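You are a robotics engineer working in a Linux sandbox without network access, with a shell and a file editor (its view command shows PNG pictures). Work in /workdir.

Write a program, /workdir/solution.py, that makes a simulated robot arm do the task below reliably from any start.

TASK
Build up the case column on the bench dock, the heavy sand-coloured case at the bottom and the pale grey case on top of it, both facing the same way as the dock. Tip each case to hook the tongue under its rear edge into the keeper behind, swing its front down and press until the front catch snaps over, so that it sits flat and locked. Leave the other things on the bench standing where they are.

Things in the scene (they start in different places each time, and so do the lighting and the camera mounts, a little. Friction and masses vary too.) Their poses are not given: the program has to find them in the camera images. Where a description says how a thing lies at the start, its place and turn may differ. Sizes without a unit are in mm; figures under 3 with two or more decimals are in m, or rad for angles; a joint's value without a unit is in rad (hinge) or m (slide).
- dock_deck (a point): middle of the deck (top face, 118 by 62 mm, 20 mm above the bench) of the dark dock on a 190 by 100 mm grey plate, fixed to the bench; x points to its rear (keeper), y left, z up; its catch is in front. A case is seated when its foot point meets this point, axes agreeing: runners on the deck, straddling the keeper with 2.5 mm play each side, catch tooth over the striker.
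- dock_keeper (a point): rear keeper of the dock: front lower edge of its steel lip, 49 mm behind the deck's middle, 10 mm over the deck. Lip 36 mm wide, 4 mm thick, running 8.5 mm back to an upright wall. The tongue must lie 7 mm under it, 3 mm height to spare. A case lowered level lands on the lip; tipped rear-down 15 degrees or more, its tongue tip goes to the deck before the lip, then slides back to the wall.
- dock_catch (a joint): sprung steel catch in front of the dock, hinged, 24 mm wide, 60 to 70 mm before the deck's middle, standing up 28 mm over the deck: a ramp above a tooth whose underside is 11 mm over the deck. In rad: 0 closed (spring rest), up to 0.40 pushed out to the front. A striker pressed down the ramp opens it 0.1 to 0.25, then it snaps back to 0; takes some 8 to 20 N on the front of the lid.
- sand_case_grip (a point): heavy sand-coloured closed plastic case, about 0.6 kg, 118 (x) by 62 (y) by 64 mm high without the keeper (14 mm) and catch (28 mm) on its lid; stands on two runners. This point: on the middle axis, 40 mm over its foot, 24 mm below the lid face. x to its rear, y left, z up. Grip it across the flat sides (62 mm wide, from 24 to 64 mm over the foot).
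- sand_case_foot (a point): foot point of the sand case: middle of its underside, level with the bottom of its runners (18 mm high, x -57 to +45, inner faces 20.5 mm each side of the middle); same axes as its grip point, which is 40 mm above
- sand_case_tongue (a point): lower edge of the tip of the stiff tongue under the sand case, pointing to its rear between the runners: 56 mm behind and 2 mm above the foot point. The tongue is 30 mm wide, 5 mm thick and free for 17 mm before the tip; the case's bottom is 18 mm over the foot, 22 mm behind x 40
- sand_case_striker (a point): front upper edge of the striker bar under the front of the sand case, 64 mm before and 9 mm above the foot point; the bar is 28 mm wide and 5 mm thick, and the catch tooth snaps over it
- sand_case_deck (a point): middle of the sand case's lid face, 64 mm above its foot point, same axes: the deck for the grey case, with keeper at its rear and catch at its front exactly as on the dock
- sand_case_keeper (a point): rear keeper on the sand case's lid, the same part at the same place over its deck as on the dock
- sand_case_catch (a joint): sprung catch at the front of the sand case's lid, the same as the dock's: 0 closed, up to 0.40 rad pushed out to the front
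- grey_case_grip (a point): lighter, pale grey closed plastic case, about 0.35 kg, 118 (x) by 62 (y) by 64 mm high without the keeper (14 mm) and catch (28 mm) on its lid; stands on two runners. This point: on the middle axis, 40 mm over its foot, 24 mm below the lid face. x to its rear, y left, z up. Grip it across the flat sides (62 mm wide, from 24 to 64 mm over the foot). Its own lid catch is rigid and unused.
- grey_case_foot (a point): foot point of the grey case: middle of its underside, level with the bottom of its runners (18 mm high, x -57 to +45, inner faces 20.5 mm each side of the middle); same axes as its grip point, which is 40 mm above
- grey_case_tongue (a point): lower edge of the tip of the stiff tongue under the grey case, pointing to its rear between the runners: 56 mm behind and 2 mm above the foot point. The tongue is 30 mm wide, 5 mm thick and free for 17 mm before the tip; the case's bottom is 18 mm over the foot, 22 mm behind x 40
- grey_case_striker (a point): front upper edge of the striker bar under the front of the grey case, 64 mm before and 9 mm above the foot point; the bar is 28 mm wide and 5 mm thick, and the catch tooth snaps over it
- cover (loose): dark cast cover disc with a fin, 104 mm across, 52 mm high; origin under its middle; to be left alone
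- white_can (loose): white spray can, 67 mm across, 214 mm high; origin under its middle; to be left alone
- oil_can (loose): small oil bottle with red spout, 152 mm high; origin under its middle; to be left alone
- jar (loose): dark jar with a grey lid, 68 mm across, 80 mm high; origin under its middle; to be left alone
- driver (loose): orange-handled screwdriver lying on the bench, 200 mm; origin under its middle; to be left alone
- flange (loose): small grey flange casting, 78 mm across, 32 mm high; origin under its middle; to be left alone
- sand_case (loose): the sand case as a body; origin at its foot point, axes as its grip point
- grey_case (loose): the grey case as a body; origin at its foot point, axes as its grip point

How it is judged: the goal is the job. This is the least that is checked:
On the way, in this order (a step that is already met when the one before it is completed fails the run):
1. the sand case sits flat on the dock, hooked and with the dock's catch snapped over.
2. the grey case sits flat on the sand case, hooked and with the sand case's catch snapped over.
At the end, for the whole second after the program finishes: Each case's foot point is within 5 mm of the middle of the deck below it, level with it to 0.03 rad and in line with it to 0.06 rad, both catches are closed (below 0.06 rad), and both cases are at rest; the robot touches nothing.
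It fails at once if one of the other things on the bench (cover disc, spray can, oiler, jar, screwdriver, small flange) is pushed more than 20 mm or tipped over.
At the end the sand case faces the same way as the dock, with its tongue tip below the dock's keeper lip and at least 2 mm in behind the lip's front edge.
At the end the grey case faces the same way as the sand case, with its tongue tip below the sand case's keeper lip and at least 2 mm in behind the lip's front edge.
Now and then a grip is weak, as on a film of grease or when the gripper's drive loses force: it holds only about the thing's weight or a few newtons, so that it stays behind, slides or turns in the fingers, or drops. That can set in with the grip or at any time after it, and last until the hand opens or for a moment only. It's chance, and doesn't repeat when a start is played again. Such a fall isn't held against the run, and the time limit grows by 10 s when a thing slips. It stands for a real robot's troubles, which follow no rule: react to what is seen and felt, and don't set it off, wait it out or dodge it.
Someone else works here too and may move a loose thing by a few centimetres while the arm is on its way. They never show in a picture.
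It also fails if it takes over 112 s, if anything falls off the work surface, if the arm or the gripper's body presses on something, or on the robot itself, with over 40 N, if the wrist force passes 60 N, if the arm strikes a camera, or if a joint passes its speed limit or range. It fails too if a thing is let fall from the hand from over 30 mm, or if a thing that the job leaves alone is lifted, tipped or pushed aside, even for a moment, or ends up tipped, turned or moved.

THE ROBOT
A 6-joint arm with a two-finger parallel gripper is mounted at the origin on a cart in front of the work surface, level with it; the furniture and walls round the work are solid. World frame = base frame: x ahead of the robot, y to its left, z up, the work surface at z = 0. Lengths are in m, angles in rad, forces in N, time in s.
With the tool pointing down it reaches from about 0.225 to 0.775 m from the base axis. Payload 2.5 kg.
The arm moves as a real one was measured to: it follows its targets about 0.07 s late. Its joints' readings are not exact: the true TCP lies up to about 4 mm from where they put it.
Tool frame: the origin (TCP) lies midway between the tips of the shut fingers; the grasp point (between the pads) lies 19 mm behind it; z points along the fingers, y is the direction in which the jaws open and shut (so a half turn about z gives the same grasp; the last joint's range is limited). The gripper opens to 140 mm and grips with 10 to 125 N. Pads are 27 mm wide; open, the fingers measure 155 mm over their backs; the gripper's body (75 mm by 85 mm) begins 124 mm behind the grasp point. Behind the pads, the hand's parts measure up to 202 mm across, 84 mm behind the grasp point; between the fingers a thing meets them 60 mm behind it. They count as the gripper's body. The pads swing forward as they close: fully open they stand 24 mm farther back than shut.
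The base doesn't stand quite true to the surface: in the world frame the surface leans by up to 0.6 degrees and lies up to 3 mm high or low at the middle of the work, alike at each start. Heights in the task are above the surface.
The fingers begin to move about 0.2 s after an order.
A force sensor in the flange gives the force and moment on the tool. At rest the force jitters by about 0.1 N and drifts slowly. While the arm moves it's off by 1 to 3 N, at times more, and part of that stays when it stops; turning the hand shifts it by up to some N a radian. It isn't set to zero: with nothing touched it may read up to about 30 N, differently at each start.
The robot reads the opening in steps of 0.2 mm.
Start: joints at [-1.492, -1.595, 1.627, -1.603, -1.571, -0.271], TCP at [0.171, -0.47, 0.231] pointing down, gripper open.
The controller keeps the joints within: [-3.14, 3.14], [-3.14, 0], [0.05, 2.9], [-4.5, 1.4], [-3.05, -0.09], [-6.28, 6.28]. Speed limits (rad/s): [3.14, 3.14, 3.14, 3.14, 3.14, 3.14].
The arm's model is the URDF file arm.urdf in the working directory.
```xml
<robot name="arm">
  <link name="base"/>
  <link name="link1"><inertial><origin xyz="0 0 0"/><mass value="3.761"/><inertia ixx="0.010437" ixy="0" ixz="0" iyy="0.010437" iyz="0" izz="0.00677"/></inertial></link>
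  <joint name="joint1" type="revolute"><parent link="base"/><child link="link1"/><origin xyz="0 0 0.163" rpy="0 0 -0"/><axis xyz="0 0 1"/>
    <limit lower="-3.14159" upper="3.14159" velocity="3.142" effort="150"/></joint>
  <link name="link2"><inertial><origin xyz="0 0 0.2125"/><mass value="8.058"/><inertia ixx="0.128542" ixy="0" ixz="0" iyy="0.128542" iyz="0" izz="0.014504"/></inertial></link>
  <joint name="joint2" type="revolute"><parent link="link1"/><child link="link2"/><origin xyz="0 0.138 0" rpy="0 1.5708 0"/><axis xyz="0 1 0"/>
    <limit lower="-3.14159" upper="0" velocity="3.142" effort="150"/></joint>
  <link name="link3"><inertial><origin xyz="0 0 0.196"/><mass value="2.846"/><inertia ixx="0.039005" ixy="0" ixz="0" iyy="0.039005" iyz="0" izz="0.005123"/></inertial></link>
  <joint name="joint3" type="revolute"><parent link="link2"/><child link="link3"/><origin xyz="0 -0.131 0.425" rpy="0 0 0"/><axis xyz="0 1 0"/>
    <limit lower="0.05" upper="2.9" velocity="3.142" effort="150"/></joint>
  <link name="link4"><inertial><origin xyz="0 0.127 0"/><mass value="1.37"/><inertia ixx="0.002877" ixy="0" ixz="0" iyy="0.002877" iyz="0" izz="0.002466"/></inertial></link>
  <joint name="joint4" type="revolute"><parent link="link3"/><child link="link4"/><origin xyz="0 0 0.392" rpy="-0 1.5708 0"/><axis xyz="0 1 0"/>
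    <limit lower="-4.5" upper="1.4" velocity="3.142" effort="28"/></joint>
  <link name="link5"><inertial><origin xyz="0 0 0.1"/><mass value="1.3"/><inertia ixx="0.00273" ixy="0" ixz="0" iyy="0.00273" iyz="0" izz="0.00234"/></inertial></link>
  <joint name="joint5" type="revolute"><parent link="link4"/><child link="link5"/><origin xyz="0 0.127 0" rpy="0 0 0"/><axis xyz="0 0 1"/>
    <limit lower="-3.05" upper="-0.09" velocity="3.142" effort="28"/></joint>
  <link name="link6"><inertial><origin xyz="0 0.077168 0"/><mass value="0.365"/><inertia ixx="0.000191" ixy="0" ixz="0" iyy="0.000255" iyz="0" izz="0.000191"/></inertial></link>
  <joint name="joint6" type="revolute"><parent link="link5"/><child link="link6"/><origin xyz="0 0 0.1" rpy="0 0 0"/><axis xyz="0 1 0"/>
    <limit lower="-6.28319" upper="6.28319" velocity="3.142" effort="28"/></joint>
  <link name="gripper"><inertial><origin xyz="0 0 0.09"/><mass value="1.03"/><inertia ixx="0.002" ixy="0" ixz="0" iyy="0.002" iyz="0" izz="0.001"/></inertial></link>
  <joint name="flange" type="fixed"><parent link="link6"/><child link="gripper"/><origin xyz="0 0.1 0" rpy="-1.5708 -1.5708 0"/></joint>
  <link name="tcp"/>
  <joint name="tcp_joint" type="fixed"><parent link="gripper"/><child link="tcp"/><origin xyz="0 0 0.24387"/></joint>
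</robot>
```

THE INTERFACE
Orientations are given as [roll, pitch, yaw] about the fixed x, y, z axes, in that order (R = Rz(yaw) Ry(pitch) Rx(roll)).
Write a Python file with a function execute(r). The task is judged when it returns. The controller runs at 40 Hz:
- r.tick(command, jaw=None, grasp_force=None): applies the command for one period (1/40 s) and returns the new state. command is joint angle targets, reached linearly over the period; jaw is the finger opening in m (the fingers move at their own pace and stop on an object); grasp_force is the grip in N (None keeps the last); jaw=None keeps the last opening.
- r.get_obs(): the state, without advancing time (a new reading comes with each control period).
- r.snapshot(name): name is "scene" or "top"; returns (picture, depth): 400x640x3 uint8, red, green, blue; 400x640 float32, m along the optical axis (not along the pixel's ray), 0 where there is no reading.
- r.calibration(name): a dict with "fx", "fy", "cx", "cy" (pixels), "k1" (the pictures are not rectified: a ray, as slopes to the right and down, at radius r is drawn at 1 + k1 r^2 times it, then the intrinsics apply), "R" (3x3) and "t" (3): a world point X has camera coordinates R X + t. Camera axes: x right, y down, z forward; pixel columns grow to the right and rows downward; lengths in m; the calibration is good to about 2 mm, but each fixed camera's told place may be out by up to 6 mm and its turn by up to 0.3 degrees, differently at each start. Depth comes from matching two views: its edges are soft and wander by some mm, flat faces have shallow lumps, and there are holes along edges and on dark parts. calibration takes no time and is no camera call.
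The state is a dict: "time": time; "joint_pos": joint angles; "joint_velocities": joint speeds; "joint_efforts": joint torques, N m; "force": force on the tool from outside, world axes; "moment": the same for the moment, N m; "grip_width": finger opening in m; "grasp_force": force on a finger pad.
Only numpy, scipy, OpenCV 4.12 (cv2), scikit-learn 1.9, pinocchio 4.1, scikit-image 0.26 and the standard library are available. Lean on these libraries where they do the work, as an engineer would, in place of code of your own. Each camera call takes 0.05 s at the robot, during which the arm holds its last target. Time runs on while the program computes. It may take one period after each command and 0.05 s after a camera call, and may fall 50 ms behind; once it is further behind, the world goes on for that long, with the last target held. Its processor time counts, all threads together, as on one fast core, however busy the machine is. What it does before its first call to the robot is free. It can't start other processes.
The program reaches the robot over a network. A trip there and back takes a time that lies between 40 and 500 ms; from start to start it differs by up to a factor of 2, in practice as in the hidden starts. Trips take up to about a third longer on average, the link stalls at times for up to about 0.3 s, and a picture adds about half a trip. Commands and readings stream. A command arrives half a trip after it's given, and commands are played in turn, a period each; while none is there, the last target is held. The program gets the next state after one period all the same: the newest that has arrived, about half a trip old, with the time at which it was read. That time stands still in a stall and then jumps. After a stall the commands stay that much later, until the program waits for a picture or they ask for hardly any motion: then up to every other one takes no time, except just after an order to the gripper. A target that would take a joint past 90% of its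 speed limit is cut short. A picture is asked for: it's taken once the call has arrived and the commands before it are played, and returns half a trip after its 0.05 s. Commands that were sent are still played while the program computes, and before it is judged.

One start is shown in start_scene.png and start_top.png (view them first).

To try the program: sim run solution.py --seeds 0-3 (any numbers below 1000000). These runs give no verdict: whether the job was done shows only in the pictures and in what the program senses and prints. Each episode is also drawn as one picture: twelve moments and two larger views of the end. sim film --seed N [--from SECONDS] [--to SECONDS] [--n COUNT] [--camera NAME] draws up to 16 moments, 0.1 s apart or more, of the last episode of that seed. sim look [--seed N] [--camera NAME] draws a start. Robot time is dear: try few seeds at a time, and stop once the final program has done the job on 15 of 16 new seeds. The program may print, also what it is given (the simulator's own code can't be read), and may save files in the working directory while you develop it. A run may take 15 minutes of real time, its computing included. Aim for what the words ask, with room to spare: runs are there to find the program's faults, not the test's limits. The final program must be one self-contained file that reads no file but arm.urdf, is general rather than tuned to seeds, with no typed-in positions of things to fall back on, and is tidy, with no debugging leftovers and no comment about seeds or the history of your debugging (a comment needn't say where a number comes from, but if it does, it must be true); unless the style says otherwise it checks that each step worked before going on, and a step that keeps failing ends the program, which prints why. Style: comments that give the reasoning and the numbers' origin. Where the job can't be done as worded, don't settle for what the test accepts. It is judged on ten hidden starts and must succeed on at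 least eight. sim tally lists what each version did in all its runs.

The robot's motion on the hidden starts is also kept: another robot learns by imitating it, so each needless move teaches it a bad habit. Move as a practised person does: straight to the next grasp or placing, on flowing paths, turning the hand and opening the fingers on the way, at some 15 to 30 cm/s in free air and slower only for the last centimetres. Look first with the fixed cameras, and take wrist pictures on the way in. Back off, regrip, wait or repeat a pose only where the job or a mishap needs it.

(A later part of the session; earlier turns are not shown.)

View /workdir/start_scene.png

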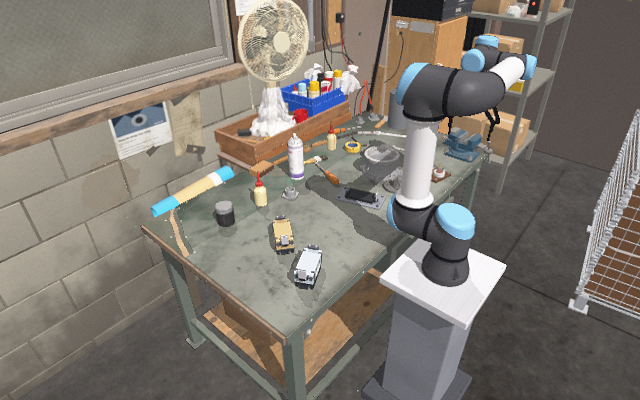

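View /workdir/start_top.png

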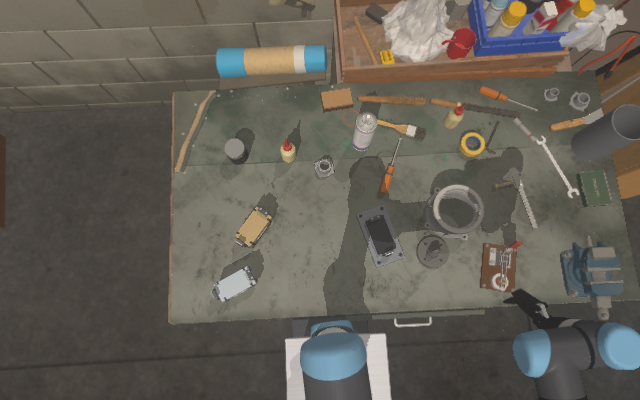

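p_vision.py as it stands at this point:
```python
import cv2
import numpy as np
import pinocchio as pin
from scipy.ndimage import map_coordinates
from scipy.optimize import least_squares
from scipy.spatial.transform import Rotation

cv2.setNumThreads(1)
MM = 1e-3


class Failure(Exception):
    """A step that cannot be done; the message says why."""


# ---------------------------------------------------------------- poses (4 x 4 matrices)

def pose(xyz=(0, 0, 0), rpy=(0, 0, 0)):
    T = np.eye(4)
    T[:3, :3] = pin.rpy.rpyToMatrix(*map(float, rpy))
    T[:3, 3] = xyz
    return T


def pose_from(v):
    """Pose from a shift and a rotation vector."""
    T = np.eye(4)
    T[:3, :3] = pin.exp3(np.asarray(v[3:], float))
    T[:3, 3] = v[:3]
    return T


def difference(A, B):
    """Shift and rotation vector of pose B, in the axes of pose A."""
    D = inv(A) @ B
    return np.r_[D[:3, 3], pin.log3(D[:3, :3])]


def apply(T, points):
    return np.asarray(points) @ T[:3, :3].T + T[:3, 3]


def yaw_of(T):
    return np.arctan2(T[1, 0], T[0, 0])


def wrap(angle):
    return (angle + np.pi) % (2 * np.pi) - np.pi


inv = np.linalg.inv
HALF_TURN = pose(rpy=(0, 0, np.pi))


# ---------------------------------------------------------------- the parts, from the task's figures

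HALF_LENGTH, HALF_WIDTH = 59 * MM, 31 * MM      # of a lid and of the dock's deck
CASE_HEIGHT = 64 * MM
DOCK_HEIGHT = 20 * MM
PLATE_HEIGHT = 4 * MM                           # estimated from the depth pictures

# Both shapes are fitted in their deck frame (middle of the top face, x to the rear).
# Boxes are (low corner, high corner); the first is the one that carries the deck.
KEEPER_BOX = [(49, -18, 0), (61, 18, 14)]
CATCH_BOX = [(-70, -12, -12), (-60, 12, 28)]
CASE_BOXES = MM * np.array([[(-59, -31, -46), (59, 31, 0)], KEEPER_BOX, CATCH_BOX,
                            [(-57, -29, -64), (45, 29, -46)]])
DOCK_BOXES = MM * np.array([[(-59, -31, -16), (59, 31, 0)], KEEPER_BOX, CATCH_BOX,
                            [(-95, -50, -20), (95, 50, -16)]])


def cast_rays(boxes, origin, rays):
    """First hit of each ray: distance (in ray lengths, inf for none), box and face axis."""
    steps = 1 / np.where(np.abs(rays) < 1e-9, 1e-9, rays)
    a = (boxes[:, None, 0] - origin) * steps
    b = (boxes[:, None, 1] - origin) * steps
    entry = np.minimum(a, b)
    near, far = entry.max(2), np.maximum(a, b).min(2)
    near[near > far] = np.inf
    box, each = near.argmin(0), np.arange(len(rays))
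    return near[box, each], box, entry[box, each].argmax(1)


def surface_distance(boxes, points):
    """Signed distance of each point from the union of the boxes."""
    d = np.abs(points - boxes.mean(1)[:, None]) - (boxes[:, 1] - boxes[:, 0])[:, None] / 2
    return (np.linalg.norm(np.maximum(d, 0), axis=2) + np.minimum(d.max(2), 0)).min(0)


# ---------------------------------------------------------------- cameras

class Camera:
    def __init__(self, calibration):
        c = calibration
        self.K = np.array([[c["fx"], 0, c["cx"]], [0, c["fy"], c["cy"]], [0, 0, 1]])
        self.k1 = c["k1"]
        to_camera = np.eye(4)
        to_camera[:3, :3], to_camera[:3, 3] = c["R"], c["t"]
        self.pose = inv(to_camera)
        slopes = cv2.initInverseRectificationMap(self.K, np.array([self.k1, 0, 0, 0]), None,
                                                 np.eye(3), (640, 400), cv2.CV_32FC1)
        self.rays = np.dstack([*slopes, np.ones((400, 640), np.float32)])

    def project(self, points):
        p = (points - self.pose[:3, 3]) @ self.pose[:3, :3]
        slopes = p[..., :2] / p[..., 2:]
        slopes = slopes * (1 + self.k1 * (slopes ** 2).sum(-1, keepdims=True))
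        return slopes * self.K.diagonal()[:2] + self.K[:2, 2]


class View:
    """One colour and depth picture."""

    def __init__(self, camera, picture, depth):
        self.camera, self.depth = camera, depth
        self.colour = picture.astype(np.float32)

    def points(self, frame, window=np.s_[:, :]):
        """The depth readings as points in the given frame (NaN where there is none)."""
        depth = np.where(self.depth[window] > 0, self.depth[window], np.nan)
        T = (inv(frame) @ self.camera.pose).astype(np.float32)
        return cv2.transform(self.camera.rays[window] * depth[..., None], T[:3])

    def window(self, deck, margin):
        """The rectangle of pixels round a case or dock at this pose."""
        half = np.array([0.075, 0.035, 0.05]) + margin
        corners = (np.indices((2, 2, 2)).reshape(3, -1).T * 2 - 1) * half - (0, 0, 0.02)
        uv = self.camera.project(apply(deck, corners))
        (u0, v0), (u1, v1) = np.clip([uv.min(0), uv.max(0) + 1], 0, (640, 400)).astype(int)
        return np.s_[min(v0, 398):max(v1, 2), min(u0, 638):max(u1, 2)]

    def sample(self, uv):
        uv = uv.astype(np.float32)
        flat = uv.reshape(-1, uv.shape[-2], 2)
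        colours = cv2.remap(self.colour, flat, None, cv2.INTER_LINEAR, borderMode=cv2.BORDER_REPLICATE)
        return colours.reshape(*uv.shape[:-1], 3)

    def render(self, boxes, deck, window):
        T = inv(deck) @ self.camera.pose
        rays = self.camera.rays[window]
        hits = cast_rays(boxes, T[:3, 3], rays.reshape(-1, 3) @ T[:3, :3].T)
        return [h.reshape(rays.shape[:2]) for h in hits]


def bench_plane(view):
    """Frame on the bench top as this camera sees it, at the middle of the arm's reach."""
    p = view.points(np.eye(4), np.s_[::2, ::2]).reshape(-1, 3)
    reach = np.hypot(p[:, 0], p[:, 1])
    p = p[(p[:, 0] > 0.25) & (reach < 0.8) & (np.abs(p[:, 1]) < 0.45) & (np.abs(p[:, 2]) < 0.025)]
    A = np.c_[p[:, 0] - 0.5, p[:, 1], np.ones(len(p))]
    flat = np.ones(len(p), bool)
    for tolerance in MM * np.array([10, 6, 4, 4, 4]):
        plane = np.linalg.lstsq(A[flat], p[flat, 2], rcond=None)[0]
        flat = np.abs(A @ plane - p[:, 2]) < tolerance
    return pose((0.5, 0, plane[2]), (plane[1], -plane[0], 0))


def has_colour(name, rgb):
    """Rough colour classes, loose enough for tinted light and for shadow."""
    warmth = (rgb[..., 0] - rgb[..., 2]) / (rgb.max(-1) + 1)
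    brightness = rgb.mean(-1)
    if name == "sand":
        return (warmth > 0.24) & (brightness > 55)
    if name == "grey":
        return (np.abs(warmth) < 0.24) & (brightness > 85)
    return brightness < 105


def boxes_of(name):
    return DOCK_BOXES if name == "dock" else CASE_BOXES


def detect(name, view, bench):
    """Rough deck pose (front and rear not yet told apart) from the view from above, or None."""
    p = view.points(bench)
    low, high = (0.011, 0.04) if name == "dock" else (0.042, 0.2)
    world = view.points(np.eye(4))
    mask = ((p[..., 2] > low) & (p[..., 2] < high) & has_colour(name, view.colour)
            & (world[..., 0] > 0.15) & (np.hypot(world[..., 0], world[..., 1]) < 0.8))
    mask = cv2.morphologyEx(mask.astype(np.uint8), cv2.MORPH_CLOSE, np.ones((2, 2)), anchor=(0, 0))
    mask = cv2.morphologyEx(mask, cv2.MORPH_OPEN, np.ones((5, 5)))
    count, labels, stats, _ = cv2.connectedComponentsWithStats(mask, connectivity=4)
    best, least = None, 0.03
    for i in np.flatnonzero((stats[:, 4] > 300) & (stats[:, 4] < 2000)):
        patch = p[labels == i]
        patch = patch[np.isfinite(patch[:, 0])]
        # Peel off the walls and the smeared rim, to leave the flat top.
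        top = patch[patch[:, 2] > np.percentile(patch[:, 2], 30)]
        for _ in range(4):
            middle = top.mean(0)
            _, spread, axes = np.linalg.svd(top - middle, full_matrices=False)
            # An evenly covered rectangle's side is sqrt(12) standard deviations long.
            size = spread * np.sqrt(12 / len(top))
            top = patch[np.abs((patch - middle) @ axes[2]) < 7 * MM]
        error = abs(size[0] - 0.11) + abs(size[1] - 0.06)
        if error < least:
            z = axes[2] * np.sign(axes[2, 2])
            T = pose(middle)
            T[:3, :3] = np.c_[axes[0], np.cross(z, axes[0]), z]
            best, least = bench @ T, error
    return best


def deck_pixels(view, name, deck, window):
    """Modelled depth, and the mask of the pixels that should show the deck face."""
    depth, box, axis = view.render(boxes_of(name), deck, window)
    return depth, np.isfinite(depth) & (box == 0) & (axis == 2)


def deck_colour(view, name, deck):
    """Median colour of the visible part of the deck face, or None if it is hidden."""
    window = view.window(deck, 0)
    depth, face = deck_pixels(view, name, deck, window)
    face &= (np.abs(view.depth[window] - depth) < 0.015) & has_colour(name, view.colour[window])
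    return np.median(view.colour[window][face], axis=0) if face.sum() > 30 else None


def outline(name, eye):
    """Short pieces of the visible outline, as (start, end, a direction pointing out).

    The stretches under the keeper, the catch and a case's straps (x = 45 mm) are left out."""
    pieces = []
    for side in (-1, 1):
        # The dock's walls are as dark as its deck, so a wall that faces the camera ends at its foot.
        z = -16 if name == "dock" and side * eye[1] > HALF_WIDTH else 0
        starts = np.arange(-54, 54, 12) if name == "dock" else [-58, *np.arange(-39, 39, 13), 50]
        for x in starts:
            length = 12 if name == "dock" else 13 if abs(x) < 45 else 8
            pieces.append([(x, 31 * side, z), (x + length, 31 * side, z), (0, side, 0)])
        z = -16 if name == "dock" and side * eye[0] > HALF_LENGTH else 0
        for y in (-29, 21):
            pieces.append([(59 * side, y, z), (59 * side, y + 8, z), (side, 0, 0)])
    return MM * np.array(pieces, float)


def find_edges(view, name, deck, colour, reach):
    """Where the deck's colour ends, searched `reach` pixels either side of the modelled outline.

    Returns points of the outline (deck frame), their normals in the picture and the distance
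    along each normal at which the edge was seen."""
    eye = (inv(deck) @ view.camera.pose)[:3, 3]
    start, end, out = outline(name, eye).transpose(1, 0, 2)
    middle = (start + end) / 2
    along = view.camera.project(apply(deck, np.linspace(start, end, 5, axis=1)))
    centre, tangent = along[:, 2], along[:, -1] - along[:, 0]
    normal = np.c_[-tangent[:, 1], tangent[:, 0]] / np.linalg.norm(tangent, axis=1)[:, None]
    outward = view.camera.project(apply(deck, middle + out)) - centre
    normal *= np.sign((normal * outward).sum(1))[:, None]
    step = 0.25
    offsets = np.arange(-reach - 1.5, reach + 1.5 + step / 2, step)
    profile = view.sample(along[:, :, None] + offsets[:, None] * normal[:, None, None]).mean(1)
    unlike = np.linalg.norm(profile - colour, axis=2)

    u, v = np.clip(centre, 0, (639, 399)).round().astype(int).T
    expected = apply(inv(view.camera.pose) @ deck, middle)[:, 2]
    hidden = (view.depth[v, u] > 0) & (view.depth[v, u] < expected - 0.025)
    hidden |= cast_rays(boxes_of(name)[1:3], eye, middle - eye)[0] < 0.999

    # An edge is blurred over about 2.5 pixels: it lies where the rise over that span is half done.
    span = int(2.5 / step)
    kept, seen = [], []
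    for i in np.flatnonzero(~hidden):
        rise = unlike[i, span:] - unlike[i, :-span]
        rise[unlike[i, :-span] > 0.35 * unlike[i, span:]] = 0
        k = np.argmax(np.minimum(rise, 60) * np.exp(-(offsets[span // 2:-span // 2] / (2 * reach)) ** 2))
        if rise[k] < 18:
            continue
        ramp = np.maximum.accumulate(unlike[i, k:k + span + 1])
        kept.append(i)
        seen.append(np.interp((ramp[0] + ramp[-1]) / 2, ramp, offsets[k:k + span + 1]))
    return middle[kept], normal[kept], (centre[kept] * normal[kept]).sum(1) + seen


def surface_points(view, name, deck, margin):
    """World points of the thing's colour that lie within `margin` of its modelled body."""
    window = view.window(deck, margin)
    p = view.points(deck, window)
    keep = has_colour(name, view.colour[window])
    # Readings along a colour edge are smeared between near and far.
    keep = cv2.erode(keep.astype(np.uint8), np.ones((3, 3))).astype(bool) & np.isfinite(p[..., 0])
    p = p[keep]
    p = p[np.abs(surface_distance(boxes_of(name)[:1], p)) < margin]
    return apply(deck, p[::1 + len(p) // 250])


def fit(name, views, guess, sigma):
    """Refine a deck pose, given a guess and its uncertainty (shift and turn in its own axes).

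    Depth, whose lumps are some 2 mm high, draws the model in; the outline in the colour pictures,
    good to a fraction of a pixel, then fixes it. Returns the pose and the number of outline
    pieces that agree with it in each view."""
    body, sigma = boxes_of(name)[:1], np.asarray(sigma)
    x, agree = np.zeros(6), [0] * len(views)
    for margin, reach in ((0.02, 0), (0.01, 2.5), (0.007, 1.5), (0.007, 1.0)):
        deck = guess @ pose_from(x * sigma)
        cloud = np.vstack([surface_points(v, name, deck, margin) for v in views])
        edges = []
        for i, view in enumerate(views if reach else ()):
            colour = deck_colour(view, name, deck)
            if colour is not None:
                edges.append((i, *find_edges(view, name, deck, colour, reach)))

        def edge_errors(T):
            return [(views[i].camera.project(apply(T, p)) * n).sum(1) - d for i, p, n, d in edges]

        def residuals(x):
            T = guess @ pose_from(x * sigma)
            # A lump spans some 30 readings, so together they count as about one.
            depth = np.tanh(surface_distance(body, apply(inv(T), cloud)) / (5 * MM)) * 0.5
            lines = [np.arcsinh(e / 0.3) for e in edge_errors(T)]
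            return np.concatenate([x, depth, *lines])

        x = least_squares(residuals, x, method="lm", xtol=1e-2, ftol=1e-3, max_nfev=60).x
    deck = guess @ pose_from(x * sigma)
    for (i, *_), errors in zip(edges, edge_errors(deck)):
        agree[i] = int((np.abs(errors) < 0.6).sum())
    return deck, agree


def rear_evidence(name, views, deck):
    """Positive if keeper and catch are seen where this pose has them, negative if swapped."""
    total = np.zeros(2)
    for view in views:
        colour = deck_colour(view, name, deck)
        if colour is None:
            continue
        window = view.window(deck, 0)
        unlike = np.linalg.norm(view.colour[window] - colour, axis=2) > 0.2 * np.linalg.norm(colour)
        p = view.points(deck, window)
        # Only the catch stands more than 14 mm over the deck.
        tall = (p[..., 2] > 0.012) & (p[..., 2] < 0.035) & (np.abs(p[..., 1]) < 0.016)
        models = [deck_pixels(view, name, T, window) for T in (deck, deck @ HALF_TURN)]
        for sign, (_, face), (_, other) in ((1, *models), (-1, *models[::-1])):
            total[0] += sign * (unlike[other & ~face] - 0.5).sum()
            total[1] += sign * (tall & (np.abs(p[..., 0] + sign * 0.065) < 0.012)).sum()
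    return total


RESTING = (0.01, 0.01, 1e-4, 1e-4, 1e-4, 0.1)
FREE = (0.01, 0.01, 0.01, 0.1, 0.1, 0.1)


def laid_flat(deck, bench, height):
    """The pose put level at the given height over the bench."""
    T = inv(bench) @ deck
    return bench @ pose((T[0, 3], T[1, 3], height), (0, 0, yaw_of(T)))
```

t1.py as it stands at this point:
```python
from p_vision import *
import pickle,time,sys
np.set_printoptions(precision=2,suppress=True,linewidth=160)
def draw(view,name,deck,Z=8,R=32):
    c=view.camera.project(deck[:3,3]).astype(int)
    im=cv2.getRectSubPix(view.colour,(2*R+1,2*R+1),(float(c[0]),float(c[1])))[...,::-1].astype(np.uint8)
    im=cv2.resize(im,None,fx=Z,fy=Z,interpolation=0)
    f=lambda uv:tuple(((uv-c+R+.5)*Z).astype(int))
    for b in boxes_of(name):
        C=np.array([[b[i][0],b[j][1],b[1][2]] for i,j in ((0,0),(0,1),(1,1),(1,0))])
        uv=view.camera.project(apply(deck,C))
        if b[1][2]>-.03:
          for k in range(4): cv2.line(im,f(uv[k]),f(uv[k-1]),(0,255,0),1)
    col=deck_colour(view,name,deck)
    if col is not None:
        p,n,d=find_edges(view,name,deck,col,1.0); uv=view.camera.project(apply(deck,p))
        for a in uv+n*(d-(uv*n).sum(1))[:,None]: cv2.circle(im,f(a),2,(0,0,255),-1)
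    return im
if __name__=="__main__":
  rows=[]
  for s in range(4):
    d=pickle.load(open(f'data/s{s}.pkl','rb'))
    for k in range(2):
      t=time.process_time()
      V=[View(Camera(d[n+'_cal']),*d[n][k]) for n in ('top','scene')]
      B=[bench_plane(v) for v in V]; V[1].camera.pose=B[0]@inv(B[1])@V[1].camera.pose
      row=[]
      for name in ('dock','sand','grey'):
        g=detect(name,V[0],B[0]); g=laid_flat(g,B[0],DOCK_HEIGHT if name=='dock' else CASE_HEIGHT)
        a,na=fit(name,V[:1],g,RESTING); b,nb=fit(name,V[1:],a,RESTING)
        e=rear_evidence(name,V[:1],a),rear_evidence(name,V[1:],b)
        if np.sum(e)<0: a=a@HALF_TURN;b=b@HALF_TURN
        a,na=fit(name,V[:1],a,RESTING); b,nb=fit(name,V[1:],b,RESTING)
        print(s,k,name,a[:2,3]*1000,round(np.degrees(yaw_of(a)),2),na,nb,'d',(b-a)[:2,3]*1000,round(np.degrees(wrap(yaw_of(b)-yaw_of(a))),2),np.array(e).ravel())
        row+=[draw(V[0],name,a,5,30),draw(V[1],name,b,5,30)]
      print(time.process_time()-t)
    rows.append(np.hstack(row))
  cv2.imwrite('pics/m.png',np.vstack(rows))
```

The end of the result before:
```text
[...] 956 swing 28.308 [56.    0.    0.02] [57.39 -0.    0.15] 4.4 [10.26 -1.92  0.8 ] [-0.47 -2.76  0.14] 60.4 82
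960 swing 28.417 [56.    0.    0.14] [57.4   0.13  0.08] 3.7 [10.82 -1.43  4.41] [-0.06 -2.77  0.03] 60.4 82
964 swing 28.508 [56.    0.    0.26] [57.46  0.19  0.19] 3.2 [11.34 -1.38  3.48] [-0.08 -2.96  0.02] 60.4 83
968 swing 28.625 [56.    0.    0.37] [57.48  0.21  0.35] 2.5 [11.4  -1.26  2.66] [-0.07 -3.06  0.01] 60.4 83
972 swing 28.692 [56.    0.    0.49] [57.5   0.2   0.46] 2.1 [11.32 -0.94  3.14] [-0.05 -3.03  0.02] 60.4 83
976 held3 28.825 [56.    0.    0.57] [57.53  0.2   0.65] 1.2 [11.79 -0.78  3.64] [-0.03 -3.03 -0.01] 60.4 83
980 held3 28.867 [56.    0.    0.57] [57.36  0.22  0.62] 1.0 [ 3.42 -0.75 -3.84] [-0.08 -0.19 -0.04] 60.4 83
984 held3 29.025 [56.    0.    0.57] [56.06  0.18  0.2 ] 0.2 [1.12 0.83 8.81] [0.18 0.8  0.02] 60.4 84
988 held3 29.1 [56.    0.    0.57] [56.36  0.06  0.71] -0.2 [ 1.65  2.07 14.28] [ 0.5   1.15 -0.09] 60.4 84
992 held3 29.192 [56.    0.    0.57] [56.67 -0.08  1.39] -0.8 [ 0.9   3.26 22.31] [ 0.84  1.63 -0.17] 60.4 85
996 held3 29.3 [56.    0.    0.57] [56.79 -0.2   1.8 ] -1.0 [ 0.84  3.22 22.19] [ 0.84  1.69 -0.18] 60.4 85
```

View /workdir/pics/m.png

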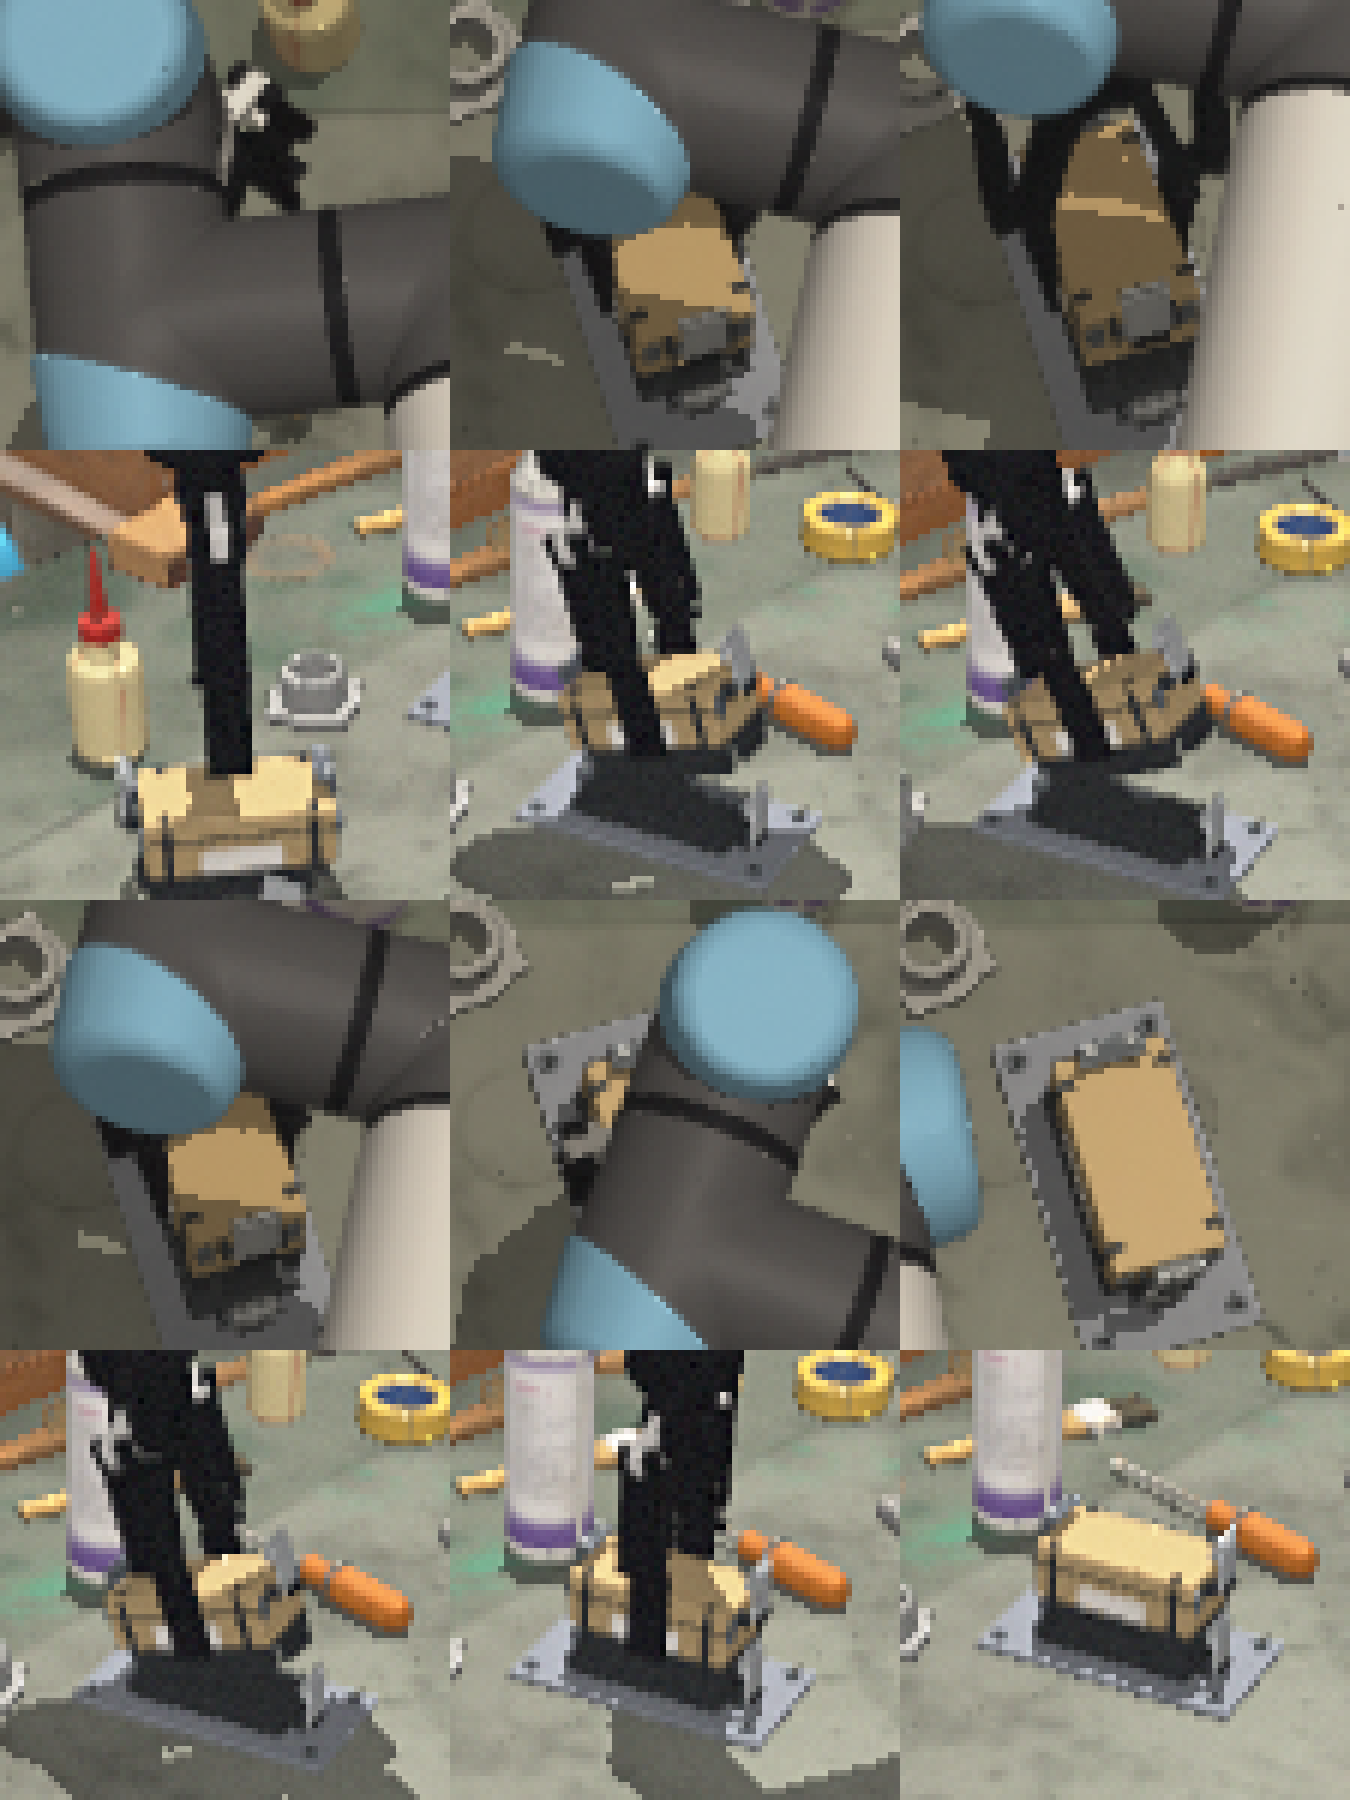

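```bash
cd /workdir; cp data/exp.pkl data/exp1.pkl; python - <<'E'
s=open('p_vision.py').read()
a=s.index("def detect("); b=s.index("def deck_pixels")
s=s[:a]+'''GRID = 5 * MM


def deck_templates():
    """For every 10 degrees of turn: +1 over a deck, -1 on a rim round it, as grid kernels."""
    u, v = GRID * np.mgrid[-16:17, -16:17]
    for yaw in np.radians(np.arange(0, 180, 10)):
        x, y = u * np.cos(yaw) + v * np.sin(yaw), v * np.cos(yaw) - u * np.sin(yaw)
        out = np.maximum(np.abs(x) - HALF_LENGTH, np.abs(y) - HALF_WIDTH)
        deck, rim = out < 0, (out > 4 * MM) & (out < 14 * MM)
        yield yaw, (0.7 * deck / deck.sum() - 0.3 * rim / rim.sum()).astype(np.float32)


TEMPLATES = list(deck_templates())


def search(name, views, bench, heights, centre, radius):
    """Best level placing of a deck near `centre`: (score up to 1, pose up to a half turn).

    Each cell of a level grid is looked up in the pictures: +1 if the right colour is seen at that
    very spot, -1 if something else is or the camera sees through it, 0 if it is hidden."""
    middle = apply(inv(bench), centre)
    steps = np.arange(-radius, radius, GRID)
    x, y = np.meshgrid(middle[0] + steps, middle[1] + steps, indexing="ij")
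    best = (-1, None)
    for height in heights:
        cells = apply(bench, np.dstack([x, y, np.full_like(x, height)]))
        votes = np.zeros((len(views), *x.shape), np.float32)
        for view, vote in zip(views, votes):
            uv = view.camera.project(cells).astype(np.float32)
            depth = cv2.remap(view.depth, uv, None, cv2.INTER_NEAREST)
            rise = 1 - depth / apply(inv(view.camera.pose), cells)[..., 2]
            rise *= view.camera.pose[2, 3] - height
            vote[:] = np.where((rise > -0.01) & has_colour(name, view.sample(uv)), 1, -1)
            vote[(depth == 0) | (rise > 0.012)] = 0
        votes = votes.sum(0) / np.maximum(np.abs(votes).sum(0), 1)
        for yaw, template in TEMPLATES:
            score = cv2.filter2D(votes, -1, template, borderType=cv2.BORDER_CONSTANT)
            i = np.unravel_index(score.argmax(), score.shape)
            if score[i] > best[0]:
                best = (score[i], bench @ pose((x[i], y[i], height), (0, 0, yaw)))
    return best


'''+s[b:]
a=s.index("def outline("); b=s.index("def surface_points")
s=s[:a]+'''def outline(name, eye):
    """Short pieces of the edges seen from `eye`, as (start, end, a direction out of the face).

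    Left out are the stretches by the keeper, the catch's bracket and a case's straps."""
    pieces = []

    def add(start, end, out, count):
        ends = np.linspace(start, end, count + 1)
        pieces.extend((a, b, out) for a, b in zip(ends, ends[1:]))

    for s in (-1, 1):
        side_seen, end_seen = s * eye[1] > HALF_WIDTH, s * eye[0] > HALF_LENGTH
        if name == "dock":
            # Its walls are as dark as its deck, so a wall that faces the camera ends at its foot.
            z = -16 if side_seen else 0
            add((-54, 31 * s, z), (54, 31 * s, z), (0, s, 0), 8)
            add((-90, 50 * s, -16), (90, 50 * s, -16), (0, s, 0), 8)
            add((95 * s, -45, -16), (95 * s, 45, -16), (s, 0, 0), 6)
            continue
        add((-39, 31 * s, 0), (39, 31 * s, 0), (0, s, 0), 6)
        for t in (-1, 1):
            add((50 * t, 31 * s, 0), (57 * t, 31 * s, 0), (0, s, 0), 1)
            add((59 * s, 21 * t, 0), (59 * s, 29 * t, 0), (s, 0, 0), 1)
            # An upright corner shows against the background if just one of its walls is seen.
            if side_seen != (t * eye[0] > HALF_LENGTH):
                out = (t, 0, 0) if side_seen else (0, s, 0)
                add((59 * t, 31 * s, -4), (59 * t, 31 * s, -40), out, 2)
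        if side_seen:
            add((-39, 31 * s, -46), (39, 31 * s, -46), (0, 0, -1), 4)
    return MM * np.array(pieces, float)


def find_edges(view, name, deck, reach):
    """Colour steps within `reach` pixels of the modelled edges.

    Each piece is judged by its own colours, as the arm's shadow falls across the cases. Returns
    points of the edges (deck frame), their normals in the picture and the distance along each
    normal at which the step was seen."""
    eye = (inv(deck) @ view.camera.pose)[:3, 3]
    start, end, out = outline(name, eye).transpose(1, 0, 2)
    middle = (start + end) / 2
    along = view.camera.project(apply(deck, np.linspace(start, end, 5, axis=1)))
    centre, tangent = along[:, 2], along[:, -1] - along[:, 0]
    length = np.linalg.norm(tangent, axis=1)
    normal = np.c_[-tangent[:, 1], tangent[:, 0]] / length[:, None]
    # How far a step of 1 mm out of the face moves in the picture: little if it is seen edge-on.
    outward = ((view.camera.project(apply(deck, middle + out)) - centre) * normal).sum(1)
    normal *= np.sign(outward)[:, None]

    u, v = np.clip(centre, 0, (639, 399)).round().astype(int).T
    expected = apply(inv(view.camera.pose) @ deck, middle)[:, 2]
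    usable = (length > 1.2) & (np.abs(outward) > 0.04)
    usable &= (view.depth[v, u] == 0) | (view.depth[v, u] > expected - 0.02)
    usable &= cast_rays(boxes_of(name)[:3], eye, middle - eye)[0] > 0.997

    # A step is blurred over about 2 pixels: it lies where the change over that span is half done.
    step, span = 0.25, 8
    offsets = np.arange(-reach - 1.25, reach + 1.3, step)
    profile = view.sample(along[:, :, None] + offsets[:, None] * normal[:, None, None]).mean(1)
    inner, change = profile[:, :-span], profile[:, span:] - profile[:, :-span]
    size = np.linalg.norm(change, axis=2)
    peak = (size[:, 1:-1] >= size[:, :-2]) & (size[:, 1:-1] > size[:, 2:]) & (size[:, 1:-1] > 20)
    if name != "dock":
        peak &= has_colour(name, inner[:, 1:-1])
    nearness = np.exp(-(offsets[span // 2 + 1:-span // 2 - 1] / reach) ** 2)
    merit = peak * np.minimum(size[:, 1:-1], 80) * nearness
    kept, seen = np.flatnonzero(usable & peak.any(1)), []
    for i in kept:
        k = merit[i].argmax() + 1
        ramp = np.maximum.accumulate(profile[i, k:k + span + 1] @ change[i, k])
        seen.append(np.interp((ramp[0] + ramp[-1]) / 2, ramp, offsets[k:k + span + 1]))
    return middle[kept], normal[kept], (centre[kept] * normal[kept]).sum(1) + seen


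'''+s[b:]
a=s.index("        edges = []\n"); b=s.index("        def edge_errors")
s=s[:a]+'''        edges = [(i, *find_edges(v, name, deck, reach)) for i, v in enumerate(views) if reach]

'''+s[b:]
s=s.replace("(0.02, 0), (0.01, 2.5), (0.007, 1.5), (0.007, 1.0)","(0.02, 0), (0.01, 2.0), (0.007, 1.25), (0.007, 1.0)")
s=s.replace("(brightness > 55)","(brightness > 40)").replace("(brightness > 85)","(brightness > 70)")
open('p_vision.py','w').write(s)
s=open('t1.py').read()
s=s.replace("col=deck_colour(view,name,deck)","col=1").replace("deck,col,1.0","deck,1.0")
s=s.replace("g=detect(name,V[0],B[0]); g=laid_flat(g,B[0],DOCK_HEIGHT if name=='dock' else CASE_HEIGHT)","sc,g=search(name,V[:1],B[0],[DOCK_HEIGHT if name=='dock' else CASE_HEIGHT],(.5,0,0),.55)")
s=s.replace("print(s,k,name,","""
        for iv,(v,T) in enumerate(zip(V,(a,b))):
          p,n,dd=find_edges(v,name,T,1.25); e_=dd-(v.camera.project(apply(T,p))*n).sum(1)
          for q,x in zip((p*1000).round(1),e_): ST.setdefault((name=='dock',iv,q[2] if abs(q[2]+22)>10 or name=='dock' else 'vert','x%d'%q[0] if abs(q[0]) in (59,95) else 'y%d'%abs(q[1])),[]).append(x)
        print(s,k,round(sc,2),name,""").replace("rows=[]","rows=[];ST={}")
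s+="\n  for k in sorted(ST,key=str): print(k,len(ST[k]),np.array([np.median(ST[k]),np.std(ST[k])]))\n"
open('t1.py','w').write(s)
E
OMP_NUM_THREADS=1 python t1.py
```

```text
0 0 0.88 dock [559.99  22.22] -5.77 [42] [33] d [-8.41 -4.98] 0.03 [-25.  -5.  -9. -15.]
0 0 0.75 sand [479.86 303.06] 84.36 [14] [20] d [-11.11  -1.05] 0.14 [35.5 16.  21.5  9. ]
0 0 0.81 grey [628.62 317.43] -55.1 [25] [22] d [-11.1   -2.42] 1.19 [-27.5  -2.   -4.5 -29. ]
0.38839310099999996
0 1 0.87 dock [560.01  22.22] -5.77 [42] [32] d [-8.63 -4.75] -0.03 [-25.   -8.   -9.5 -20. ]
0 1 0.78 sand [479.16 303.48] 83.37 [13] [20] d [-10.41  -0.97] 1.5 [35.5 15.  21.5  9. ]
0 1 0.84 grey [628.67 317.45] -55.03 [25] [22] d [-11.16  -2.39] 1.22 [-27.5   0.   -4.5 -25. ]
0.38139577300000016
1 0 0.91 dock [578.5  -69.59] 15.39 [44] [32] d [ 6.44 -3.88] -0.26 [29.  13.   5.5  7. ]
1 0 0.77 sand [607.26 200.1 ] -127.68 [21] [20] d [ 4.23 -2.56] 0.27 [-32.   2. -18.   0.]
1 0 0.84 grey [472.32 338.98] 104.98 [18] [22] d [ 6.73 -9.56] 0.29 [35. 17. 12.  5.]
0.387442211
1 1 0.92 dock [578.46 -69.56] 15.39 [44] [29] d [ 3.03 -5.47] 0.63 [27.5 17.   4.5  5. ]
1 1 0.75 sand [607.35 200.15] -127.65 [21] [20] d [ 4.28 -2.49] 0.34 [-31.5  -5.  -17.    0. ]
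1 1 0.82 grey [474.2  332.91] 104.53 [23] [23] d [ 4.82 -3.19] 0.93 [31. 13. 12.  8.]
0.3733951070000001
2 0 0.89 dock [587.41 -94.03] 14.63 [37] [29] d [-7.58  9.28] -0.19 [28.  9. 11. -3.]
2 0 0.75 sand [404.86 229.82] 81.09 [15] [20] d [-6.9   9.18] -0.01 [35.  13.  21.5 -2. ]
2 0 0.85 grey [646.19 197.02] -79.26 [25] [18] d [-10.39  10.23] -0.72 [-15.5   7.   -4.  -15. ]
0.3736859960000003
2 1 0.89 dock [587.41 -94.  ] 14.63 [37] [30] d [-7.43  9.04] -0.2 [28.5 12.  12.   8. ]
2 1 0.72 sand [404.85 229.82] 81.09 [15] [20] d [-7.11  9.33] 0.29 [34.5 15.  21.  -2. ]
2 1 0.84 grey [646.13 197.12] -79.25 [25] [18] d [-9.56  6.27] -0.55 [-15.5   3.    2.5 -15. ]
0.3429325879999996
3 0 0.84 dock [546.15 -34.37] 3.0 [43] [26] d [0.51 1.85] 0.13 [10.5  7.   1.   7. ]
3 0 0.78 sand [611.6  216.22] 95.99 [19] [20] d [2.98 6.51] 0.36 [33.5 16.  13.   5. ]
3 0 0.87 grey [488.24 371.33] -169.3 [20] [23] d [3.04 6.12] 0.07 [-24.5   0.  -16.    6. ]
0.3294809339999998
3 1 0.85 dock [546.17 -34.38] 2.99 [43] [27] d [0.44 2.25] 0.25 [11.5  6.   0.  12. ]
3 1 0.77 sand [611.59 216.61] 96.04 [19] [20] d [2.51 6.59] 0.3 [34.5  9.  11.5  7. ]
3 1 0.89 grey [488.24 371.33] -169.27 [21] [23] d [2.74 6.36] 0.13 [-24.5  -1.  -16.   -4. ]
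0.31761828700000017
(False, 0, 'vert', 'x-59') 23 [-0.02  0.43]
(False, 0, 'vert', 'x59') 19 [-0.31  0.55]
(False, 0, np.float64(-46.0), 'y31') 28 [-0.37  0.13]
(False, 0, np.float64(0.0), 'x-59') 30 [-0.47  0.22]
(False, 0, np.float64(0.0), 'x59') 31 [-0.26  0.24]
(False, 0, np.float64(0.0), 'y31') 256 [-0.32  0.28]
(False, 1, 'vert', 'x-59') 26 [-0.15  0.45]
(False, 1, 'vert', 'x59') 19 [-0.03  0.27]
(False, 1, np.float64(-46.0), 'y31') 31 [-1.25  0.22]
(False, 1, np.float64(0.0), 'x-59') 31 [0.   0.35]
(False, 1, np.float64(0.0), 'x59') 27 [-0.01  0.26]
(False, 1, np.float64(0.0), 'y31') 242 [-0.03  0.2 ]
(True, 0, np.float64(-16.0), 'x-95') 48 [-0.23  0.12]
(True, 0, np.float64(-16.0), 'x95') 48 [-0.25  0.12]
(True, 0, np.float64(-16.0), 'y31') 48 [0.3  0.19]
(True, 0, np.float64(-16.0), 'y50') 128 [-0.32  0.18]
(True, 0, np.float64(0.0), 'y31') 80 [0.25 0.3 ]
(True, 1, np.float64(-16.0), 'x-95') 48 [-0.01  0.17]
(True, 1, np.float64(-16.0), 'x95') 40 [-0.03  0.51]
(True, 1, np.float64(-16.0), 'y31') 64 [-0.21  0.24]
(True, 1, np.float64(-16.0), 'y50') 86 [0.01 0.31]
(True, 1, np.float64(0.0), 'y31') 54 [-0.63  0.2 ]
```

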